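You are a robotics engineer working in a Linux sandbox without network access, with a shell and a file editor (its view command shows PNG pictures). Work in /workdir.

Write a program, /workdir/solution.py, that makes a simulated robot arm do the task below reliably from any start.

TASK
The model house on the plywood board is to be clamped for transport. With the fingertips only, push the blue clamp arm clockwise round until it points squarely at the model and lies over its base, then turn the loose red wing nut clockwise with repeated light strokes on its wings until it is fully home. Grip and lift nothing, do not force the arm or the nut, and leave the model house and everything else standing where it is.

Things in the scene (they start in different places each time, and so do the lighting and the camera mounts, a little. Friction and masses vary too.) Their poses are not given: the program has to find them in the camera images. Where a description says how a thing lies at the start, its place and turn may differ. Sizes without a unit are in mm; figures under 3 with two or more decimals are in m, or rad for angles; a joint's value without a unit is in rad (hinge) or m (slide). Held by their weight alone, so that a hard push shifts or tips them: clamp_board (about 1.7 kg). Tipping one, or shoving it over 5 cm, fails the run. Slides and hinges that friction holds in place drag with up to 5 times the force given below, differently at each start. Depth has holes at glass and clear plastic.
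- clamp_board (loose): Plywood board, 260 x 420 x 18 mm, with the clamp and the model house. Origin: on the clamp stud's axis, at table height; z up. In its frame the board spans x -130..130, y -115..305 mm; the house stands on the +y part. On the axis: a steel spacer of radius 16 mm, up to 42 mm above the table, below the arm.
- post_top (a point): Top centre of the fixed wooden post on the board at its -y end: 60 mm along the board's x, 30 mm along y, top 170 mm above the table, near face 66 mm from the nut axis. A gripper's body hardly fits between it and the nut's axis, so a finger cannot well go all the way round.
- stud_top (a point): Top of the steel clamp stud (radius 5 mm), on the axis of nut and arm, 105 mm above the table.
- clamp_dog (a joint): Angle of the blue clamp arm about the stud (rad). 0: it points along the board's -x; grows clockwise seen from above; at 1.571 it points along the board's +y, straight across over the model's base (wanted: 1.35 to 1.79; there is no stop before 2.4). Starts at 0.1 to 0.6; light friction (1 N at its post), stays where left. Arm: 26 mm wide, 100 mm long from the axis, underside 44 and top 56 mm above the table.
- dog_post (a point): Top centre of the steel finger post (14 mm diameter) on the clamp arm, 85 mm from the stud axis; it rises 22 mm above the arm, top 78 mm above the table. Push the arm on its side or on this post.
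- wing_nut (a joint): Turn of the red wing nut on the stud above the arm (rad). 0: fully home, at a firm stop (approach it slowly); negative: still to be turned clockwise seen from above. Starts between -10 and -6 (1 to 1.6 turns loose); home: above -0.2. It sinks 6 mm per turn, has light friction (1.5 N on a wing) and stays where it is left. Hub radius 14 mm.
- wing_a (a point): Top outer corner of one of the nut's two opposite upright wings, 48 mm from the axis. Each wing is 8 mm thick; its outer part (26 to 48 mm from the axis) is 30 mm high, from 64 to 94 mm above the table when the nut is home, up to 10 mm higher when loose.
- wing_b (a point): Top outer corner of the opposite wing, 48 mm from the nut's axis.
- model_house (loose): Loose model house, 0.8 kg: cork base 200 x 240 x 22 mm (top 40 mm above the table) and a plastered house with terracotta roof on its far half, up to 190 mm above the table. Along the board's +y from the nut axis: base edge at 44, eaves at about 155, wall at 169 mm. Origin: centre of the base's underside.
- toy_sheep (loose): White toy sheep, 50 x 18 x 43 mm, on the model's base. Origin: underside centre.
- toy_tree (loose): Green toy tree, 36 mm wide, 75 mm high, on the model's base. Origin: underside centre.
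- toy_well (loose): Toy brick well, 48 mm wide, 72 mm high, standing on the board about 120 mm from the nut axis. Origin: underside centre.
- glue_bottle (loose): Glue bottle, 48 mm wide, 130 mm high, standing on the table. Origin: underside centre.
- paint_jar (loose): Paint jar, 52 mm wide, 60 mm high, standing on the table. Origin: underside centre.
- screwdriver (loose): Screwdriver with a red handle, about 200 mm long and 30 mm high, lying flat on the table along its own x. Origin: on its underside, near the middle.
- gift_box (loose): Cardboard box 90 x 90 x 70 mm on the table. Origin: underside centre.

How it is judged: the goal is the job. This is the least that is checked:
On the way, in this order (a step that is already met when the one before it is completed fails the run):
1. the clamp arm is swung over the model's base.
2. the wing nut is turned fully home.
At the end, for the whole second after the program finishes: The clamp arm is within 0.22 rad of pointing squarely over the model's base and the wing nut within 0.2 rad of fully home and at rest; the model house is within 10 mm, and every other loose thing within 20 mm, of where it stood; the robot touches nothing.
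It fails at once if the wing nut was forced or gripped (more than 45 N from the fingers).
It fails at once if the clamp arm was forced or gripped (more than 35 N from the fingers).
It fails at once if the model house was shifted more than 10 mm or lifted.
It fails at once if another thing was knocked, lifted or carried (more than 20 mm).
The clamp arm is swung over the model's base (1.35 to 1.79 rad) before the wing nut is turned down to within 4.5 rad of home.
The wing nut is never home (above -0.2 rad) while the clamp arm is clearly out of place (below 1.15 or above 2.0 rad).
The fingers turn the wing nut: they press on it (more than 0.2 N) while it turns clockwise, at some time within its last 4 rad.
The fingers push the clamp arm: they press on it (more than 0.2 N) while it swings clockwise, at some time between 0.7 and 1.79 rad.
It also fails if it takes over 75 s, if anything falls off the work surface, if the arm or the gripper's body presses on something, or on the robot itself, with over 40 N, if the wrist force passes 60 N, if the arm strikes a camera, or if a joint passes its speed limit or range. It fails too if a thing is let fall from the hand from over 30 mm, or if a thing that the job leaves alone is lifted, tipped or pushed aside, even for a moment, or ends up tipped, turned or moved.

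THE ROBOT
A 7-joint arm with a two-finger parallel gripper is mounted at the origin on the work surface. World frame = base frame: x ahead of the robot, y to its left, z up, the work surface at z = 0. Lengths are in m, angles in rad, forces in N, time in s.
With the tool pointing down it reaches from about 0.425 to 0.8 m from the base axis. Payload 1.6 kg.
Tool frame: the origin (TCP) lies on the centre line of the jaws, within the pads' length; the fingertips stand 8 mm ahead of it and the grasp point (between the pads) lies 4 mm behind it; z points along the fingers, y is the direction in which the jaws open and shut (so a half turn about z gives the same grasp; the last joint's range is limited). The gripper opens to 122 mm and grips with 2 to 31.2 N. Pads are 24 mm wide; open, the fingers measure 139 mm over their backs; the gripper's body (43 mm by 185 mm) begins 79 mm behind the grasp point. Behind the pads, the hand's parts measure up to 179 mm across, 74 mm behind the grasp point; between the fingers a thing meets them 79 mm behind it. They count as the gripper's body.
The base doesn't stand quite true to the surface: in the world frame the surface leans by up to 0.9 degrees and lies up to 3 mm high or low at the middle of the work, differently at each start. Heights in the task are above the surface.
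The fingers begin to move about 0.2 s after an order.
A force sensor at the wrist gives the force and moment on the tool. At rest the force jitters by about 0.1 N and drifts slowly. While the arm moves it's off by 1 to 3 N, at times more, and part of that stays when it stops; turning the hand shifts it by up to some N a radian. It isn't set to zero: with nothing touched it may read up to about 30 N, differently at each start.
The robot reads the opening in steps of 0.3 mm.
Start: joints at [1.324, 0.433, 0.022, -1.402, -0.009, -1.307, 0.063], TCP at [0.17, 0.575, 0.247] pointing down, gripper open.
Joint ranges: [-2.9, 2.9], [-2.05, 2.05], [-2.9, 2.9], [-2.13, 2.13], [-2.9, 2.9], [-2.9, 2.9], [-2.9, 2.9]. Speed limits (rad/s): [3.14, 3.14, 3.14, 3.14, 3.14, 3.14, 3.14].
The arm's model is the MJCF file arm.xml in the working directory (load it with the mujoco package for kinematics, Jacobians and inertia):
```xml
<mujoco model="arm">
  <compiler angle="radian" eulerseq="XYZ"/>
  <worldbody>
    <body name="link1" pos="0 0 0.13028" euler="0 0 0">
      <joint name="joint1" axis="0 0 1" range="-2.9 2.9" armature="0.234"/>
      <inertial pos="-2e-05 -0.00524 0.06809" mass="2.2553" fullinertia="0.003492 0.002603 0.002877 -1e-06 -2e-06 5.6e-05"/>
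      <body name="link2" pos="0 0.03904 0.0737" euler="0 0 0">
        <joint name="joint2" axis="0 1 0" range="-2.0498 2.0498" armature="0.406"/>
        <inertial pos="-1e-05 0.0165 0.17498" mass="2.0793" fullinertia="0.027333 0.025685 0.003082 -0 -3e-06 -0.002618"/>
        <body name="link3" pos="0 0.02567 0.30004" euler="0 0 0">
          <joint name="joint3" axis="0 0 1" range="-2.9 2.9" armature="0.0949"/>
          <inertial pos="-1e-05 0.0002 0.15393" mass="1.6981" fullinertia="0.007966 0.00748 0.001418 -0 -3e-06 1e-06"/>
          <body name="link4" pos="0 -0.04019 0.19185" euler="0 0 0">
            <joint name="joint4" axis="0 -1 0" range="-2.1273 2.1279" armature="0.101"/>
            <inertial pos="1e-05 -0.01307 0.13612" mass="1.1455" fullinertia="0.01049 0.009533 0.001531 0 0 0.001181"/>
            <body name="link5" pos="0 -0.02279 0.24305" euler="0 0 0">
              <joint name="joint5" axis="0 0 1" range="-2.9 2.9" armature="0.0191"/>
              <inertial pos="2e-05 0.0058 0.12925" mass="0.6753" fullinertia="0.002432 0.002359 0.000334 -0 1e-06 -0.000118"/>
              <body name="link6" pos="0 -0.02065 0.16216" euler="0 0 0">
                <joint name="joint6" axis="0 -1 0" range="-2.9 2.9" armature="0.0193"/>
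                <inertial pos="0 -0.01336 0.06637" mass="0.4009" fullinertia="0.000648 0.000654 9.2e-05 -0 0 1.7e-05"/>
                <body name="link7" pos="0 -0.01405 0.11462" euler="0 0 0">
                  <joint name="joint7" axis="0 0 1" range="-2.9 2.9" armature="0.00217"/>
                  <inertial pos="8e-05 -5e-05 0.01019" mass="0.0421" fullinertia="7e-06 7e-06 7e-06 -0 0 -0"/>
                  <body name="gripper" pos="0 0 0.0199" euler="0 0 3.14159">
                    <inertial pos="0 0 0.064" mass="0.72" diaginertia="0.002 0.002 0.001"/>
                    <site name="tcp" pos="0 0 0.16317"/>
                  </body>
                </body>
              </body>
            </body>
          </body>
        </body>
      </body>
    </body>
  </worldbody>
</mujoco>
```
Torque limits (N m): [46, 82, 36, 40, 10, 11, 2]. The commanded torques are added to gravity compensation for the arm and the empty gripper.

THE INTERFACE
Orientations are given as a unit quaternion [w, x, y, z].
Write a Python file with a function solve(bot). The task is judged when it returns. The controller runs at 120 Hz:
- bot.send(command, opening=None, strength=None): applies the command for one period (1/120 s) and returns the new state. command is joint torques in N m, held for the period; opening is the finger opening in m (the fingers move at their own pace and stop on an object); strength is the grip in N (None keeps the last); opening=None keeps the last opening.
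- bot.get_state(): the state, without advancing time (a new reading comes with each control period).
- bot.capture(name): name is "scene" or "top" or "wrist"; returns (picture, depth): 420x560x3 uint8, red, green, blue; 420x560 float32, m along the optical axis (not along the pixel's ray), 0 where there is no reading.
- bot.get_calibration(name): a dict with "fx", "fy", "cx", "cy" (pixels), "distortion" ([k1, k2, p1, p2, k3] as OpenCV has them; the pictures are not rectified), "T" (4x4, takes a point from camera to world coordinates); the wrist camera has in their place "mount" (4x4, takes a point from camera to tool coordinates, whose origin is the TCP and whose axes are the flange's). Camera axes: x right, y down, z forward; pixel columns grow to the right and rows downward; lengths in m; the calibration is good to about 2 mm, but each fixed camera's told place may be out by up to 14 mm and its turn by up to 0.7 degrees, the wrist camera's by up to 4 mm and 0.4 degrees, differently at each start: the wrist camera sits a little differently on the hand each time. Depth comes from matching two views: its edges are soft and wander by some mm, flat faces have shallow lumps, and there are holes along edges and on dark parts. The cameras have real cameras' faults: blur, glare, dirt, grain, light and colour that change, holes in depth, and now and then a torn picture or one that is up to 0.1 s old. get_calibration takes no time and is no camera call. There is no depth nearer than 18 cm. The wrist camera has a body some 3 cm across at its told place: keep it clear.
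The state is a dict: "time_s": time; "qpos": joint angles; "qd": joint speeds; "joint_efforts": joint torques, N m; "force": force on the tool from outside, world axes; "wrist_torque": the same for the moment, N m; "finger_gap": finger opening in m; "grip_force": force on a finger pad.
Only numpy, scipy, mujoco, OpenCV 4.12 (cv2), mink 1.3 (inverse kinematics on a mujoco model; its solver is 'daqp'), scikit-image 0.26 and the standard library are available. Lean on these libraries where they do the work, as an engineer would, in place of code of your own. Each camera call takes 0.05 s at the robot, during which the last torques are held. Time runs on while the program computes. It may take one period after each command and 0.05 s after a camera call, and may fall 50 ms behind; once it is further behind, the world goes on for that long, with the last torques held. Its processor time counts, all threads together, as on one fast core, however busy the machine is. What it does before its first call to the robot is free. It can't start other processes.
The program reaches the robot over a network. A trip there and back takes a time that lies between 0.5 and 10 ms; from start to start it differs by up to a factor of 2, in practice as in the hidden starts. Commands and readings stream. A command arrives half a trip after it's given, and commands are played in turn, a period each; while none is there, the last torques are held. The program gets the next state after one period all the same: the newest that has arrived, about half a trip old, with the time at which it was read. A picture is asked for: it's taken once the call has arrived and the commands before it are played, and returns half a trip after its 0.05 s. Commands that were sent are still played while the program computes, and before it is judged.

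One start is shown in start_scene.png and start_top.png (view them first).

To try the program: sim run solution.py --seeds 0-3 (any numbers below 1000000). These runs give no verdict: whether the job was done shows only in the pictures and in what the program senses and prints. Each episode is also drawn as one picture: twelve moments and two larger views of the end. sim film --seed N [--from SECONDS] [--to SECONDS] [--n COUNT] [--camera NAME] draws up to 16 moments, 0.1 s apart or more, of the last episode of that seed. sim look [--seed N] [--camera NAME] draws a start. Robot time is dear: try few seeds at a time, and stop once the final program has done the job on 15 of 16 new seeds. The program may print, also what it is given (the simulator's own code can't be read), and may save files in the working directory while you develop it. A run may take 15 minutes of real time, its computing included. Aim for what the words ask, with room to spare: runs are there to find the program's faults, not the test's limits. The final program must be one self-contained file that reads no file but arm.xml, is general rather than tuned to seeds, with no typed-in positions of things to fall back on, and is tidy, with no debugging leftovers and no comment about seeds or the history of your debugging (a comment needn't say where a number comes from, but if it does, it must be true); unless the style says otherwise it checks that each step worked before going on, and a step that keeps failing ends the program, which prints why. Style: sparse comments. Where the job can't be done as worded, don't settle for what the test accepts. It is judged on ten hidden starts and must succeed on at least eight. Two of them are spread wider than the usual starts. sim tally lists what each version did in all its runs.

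View /workdir/start_scene.png

View /workdir/start_top.png

```bash
cd /workdir; ls -la; sim --help; cat arm.xml | head -5; nproc; python -V
```

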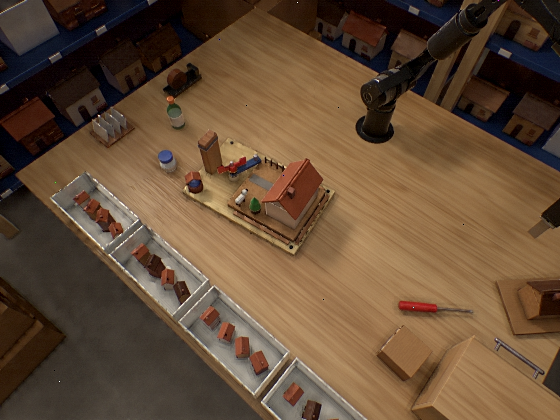

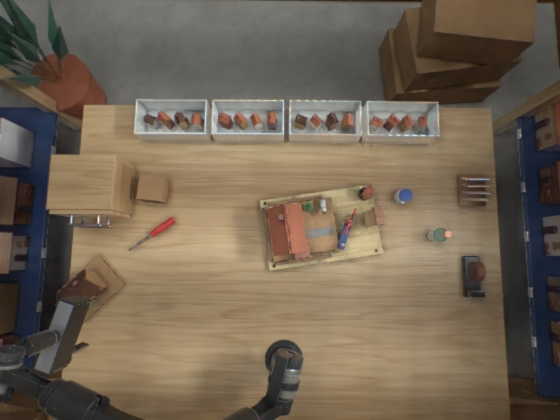

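```text
total 644
drwxr-xr-x  3 agent agent   4096 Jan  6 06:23 .
drwxr-xr-x 23 root  root    4096 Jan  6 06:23 ..
-rw-r--r--  1 agent agent   2393 Jan  1  1970 arm.xml
drwxr-xr-x  2 agent agent   4096 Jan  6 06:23 pics
-rw-r--r--  1 agent agent 391013 Jan  1  1970 start_scene.png
-rw-r--r--  1 agent agent 246212 Jan  1  1970 start_top.png
usage: sim [-h] {run,look,film,tally} ...

positional arguments:
  {run,look,film,tally}

options:
  -h, --help            show this help message and exit
<mujoco model="arm">
  <compiler angle="radian" eulerseq="XYZ"/>
  <worldbody>
    <body name="link1" pos="0 0 0.13028" euler="0 0 0">
      <joint name="joint1" axis="0 0 1" range="-2.9 2.9" armature="0.234"/>
4
Python 3.13.15
```

```bash
cd /workdir; sim run --help; sim look --help; sim film --help; sim tally --help; ls pics; for s in 1 2 3 4 5 6; do sim look --seed $s --camera top; done; sim look --seed 1 --camera wrist
```

```text
usage: sim run [-h] [--seeds SEEDS] [--film] program

positional arguments:
  program

options:
  -h, --help     show this help message and exit
  --seeds SEEDS
  --film
usage: sim look [-h] [--seed SEED] [--camera CAMERA]

options:
  -h, --help       show this help message and exit
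  --seed SEED
  --camera CAMERA
usage: sim film [-h] [--seed SEED] [--from START] [--to STOP] [--n N]
                [--camera CAMERA]

options:
  -h, --help       show this help message and exit
  --seed SEED
  --from START
  --to STOP
  --n N
  --camera CAMERA
usage: sim tally [-h] [program]

positional arguments:
  program

options:
  -h, --help  show this help message and exit
picture: /workdir/pics/look_1.png
picture: /workdir/pics/look_2.png
picture: /workdir/pics/look_3.png
picture: /workdir/pics/look_4.png
picture: /workdir/pics/look_5.png
picture: /workdir/pics/look_6.png
picture: /workdir/pics/look_7.png
```

```bash
cd /workdir; for s in 7 8 9 10 11 12; do sim look --seed $s --camera top; done; python -c "
import cv2,numpy as np
im=[cv2.imread(f'pics/look_{i}.png') for i in [1,2,3,4,5,6,8,9,10,11,12,13]]
print(im[0].shape)
cv2.imwrite('m.png',np.vstack([np.hstack(im[i:i+3]) for i in (0,3,6,9)]))"
```

View /workdir/m.png

View /workdir/pics/look_7.png

```text
picture: /workdir/pics/look_8.png
picture: /workdir/pics/look_9.png
picture: /workdir/pics/look_10.png
picture: /workdir/pics/look_11.png
picture: /workdir/pics/look_12.png
picture: /workdir/pics/look_13.png
(420, 560, 3)
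```

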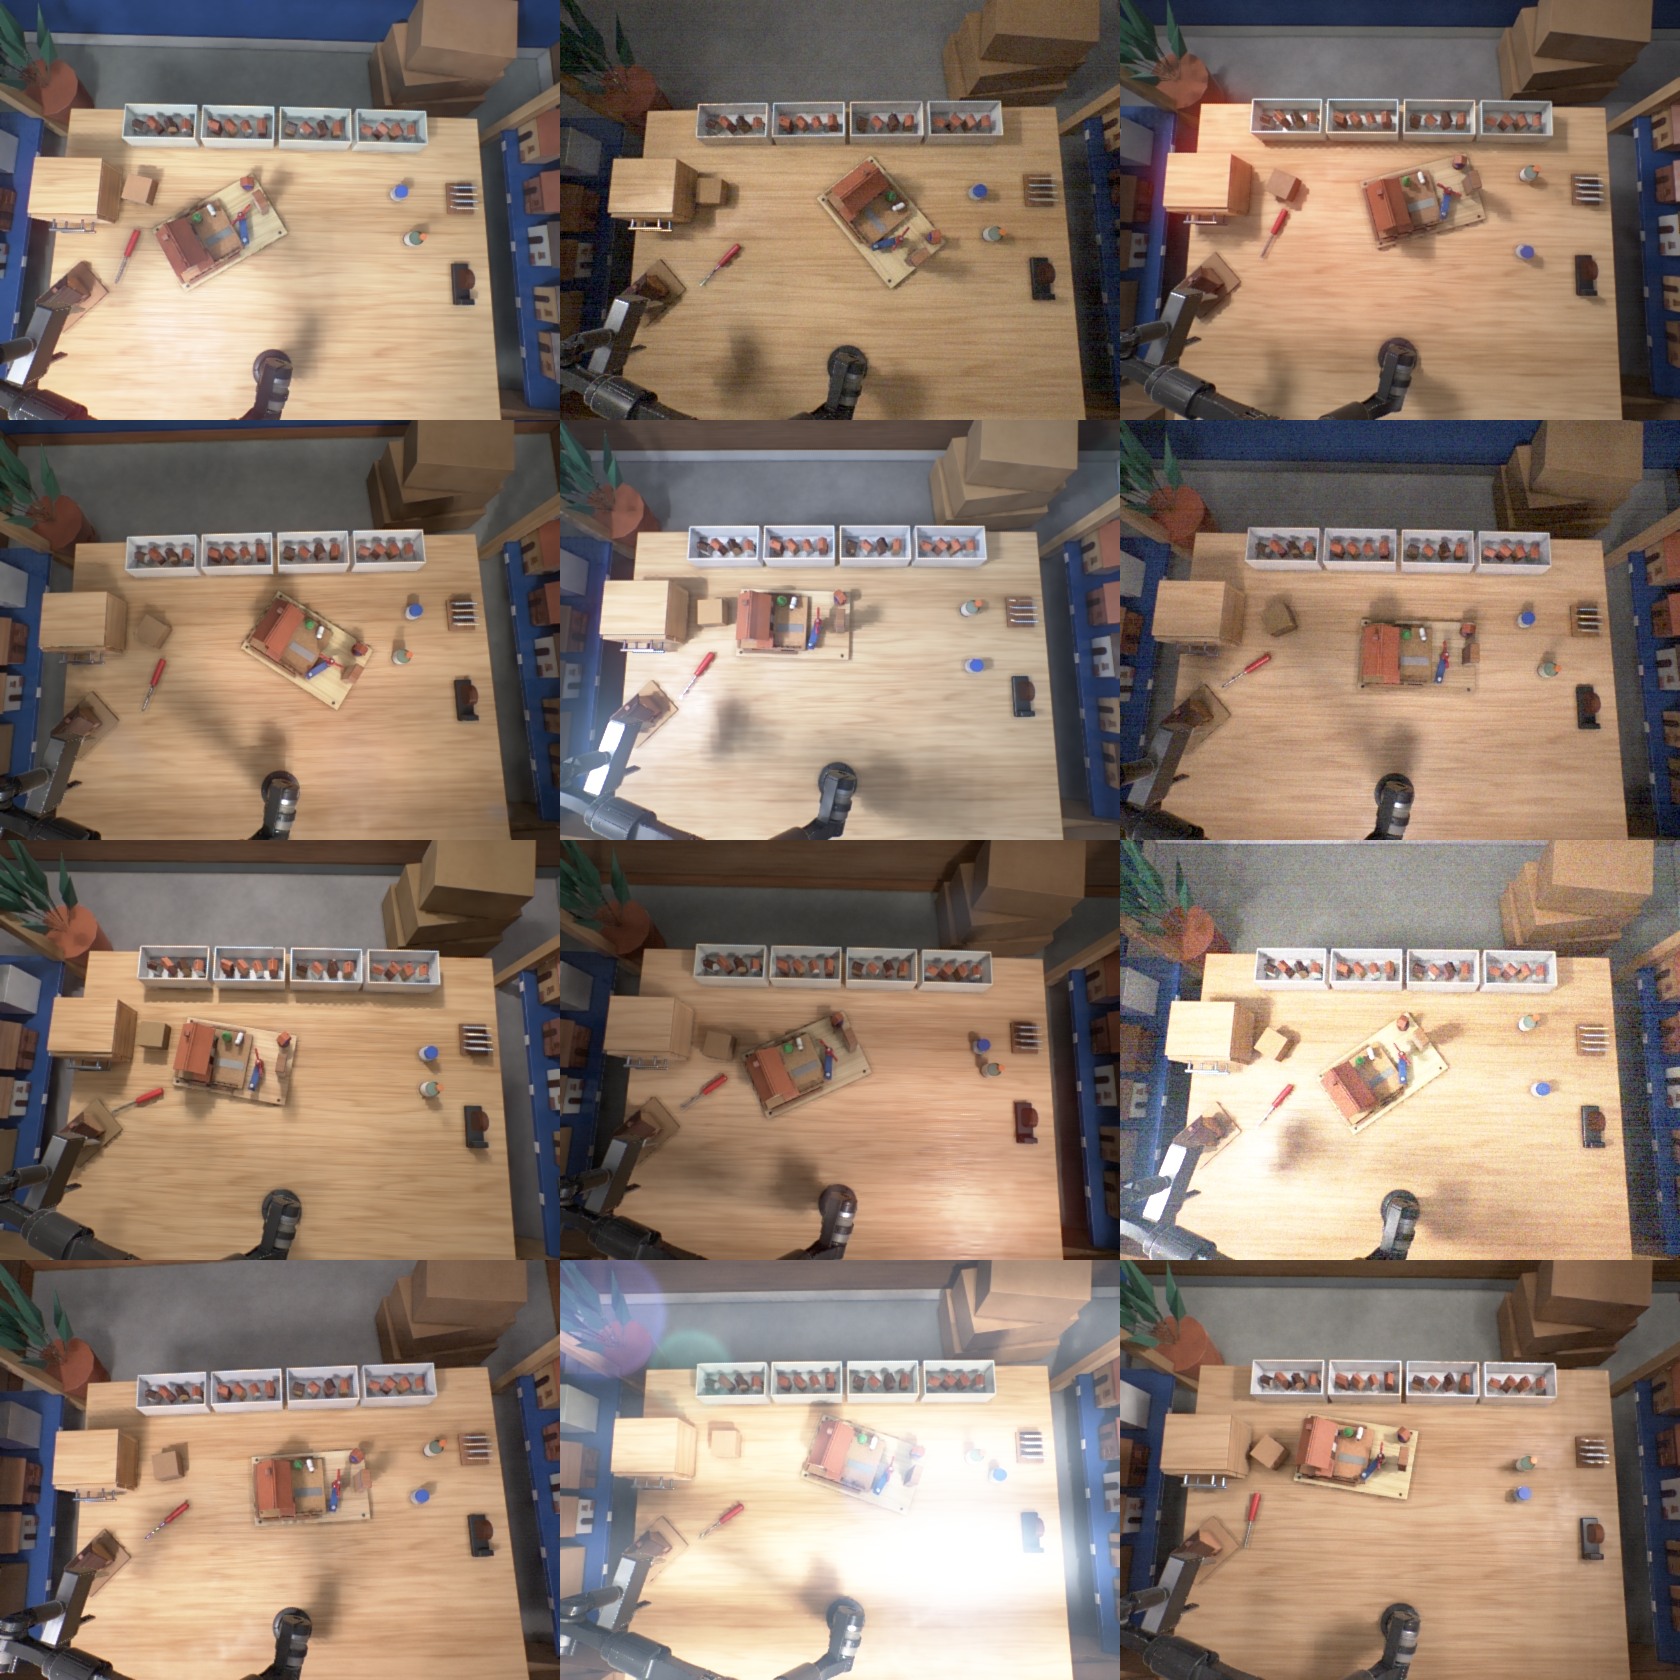

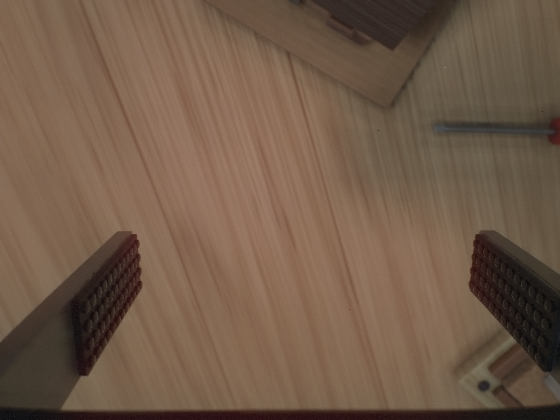

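```bash
cd /workdir; mkdir -p data; cat > grab.py <<'E'
import numpy as np, pickle, time
def solve(bot):
    d={}
    for n in ('top','scene','wrist'):
        d['cal_'+n]=bot.get_calibration(n); d[n]=[bot.capture(n) for _ in range(2)]
    d['s']=bot.get_state()
    print(d['s'], d['cal_wrist'], d['cal_top'], d['cal_scene'])
    pickle.dump(d,open(f'data/g_{time.time_ns()}.pkl','wb'))
E
sim run grab.py --seeds 1-1; sim run grab.py --seeds 2-5 | grep -v '^ ' | cut -c1-200 | tail -30; ls data
```

```text
seed 1: ran (1.61 s)
  peaks (forces smoothed over 0.04 s; joint_speed as a share of its limit): {'wrist_N': 1.73, 'joint_speed': 0.05}
  printed:
    {'time_s': 0.3083, 'qpos': array([ 1.32837511,  0.44217008,  0.02573037, -1.40960108, -0.00360554,
           -1.30349771,  0.06285288]), 'qd': array([ 0.00079953,  0.00060053, -0.00031088, -0.00081824, -0.00058545,
           -0.00062085, -0.00069398]), 'joint_efforts': array([-2.38895271e-01, -1.91786846e+01, -8.95603828e-01,  8.29712986e+00,
           -3.55324750e-01, -1.60999134e-02, -2.00850422e-03]), 'force': array([ 1.16397548, -6.69323158, -3.35324324]), 'wrist_torque': array([-0.09185653,  0.03185058, -0.07365729]), 'grip_force': 0.0, 'finger_gap': 0.12177099999999999} {'fx': 426.3875, 'fy': 426.3875, 'cx': 272.7625, 'cy': 183.51250000000002, 'distortion': array([ 0.16, -0.22,  0.  ,  0.  ,  0.  ]), 'mount': array([[ 6.63783008e-04, -9.68840387e-01, -2.47685008e-01,
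             6.62928242e-02],
           [ 9.99999594e-01,  4.91993228e-04,  7.55474989e-04,
            -1.35751488e-02],
           [-6.10075334e-04, -2.47685409e-01,  9.68840320e-01,
            -1.42441945e-01],
           [ 0.00000000e+00,  0.00000000e+00,  0.00000000e+00,
             1.00000000e+00]])} {'fx': 341.8625, 'fy': 341.38124999999997, 'cx': 283.56, 'cy': 212.11625, 'distortion': array([-0.05513,  0.06234, -0.00062,  0.00087, -0.02063]), 'T': array([[ 0.01478121, -0.98964336,  0.14278496,  0.36554803],
           [-0.99965282, -0.01774134, -0.01948046,  0.00828464],
           [ 0.02181191, -0.14244744, -0.98956201,  1.24357434],
           [ 0.        ,  0.        ,  0.        ,  1.        ]])} {'fx': 400.72083333333336, 'fy': 400.72083333333336, 'cx': 279.5, 'cy': 209.5, 'distortion': array([0., 0., 0., 0., 0.]), 'T': array([[-6.72106613e-01,  6.45647924e-01, -3.62507184e-01,
             9.72605483e-01],
           [ 7.40453776e-01,  5.85421463e-01, -3.30166497e-01,
             3.62742562e-01],
           [-9.51827650e-04, -4.90326900e-01, -8.71538080e-01,
             1.10762322e+00],
           [ 0.00000000e+00,  0.00000000e+00,  0.00000000e+00,
             1.00000000e+00]])}
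1 run
seed 2: ran (1.61 s)
seed 3: ran (1.61 s)
seed 4: ran (1.61 s)
seed 5: ran (1.61 s)
4 run
g_1799216822029998784.pkl
g_1799216837510768344.pkl
g_1799216837743693099.pkl
g_1799216838094032137.pkl
g_1799216838543043891.pkl
```

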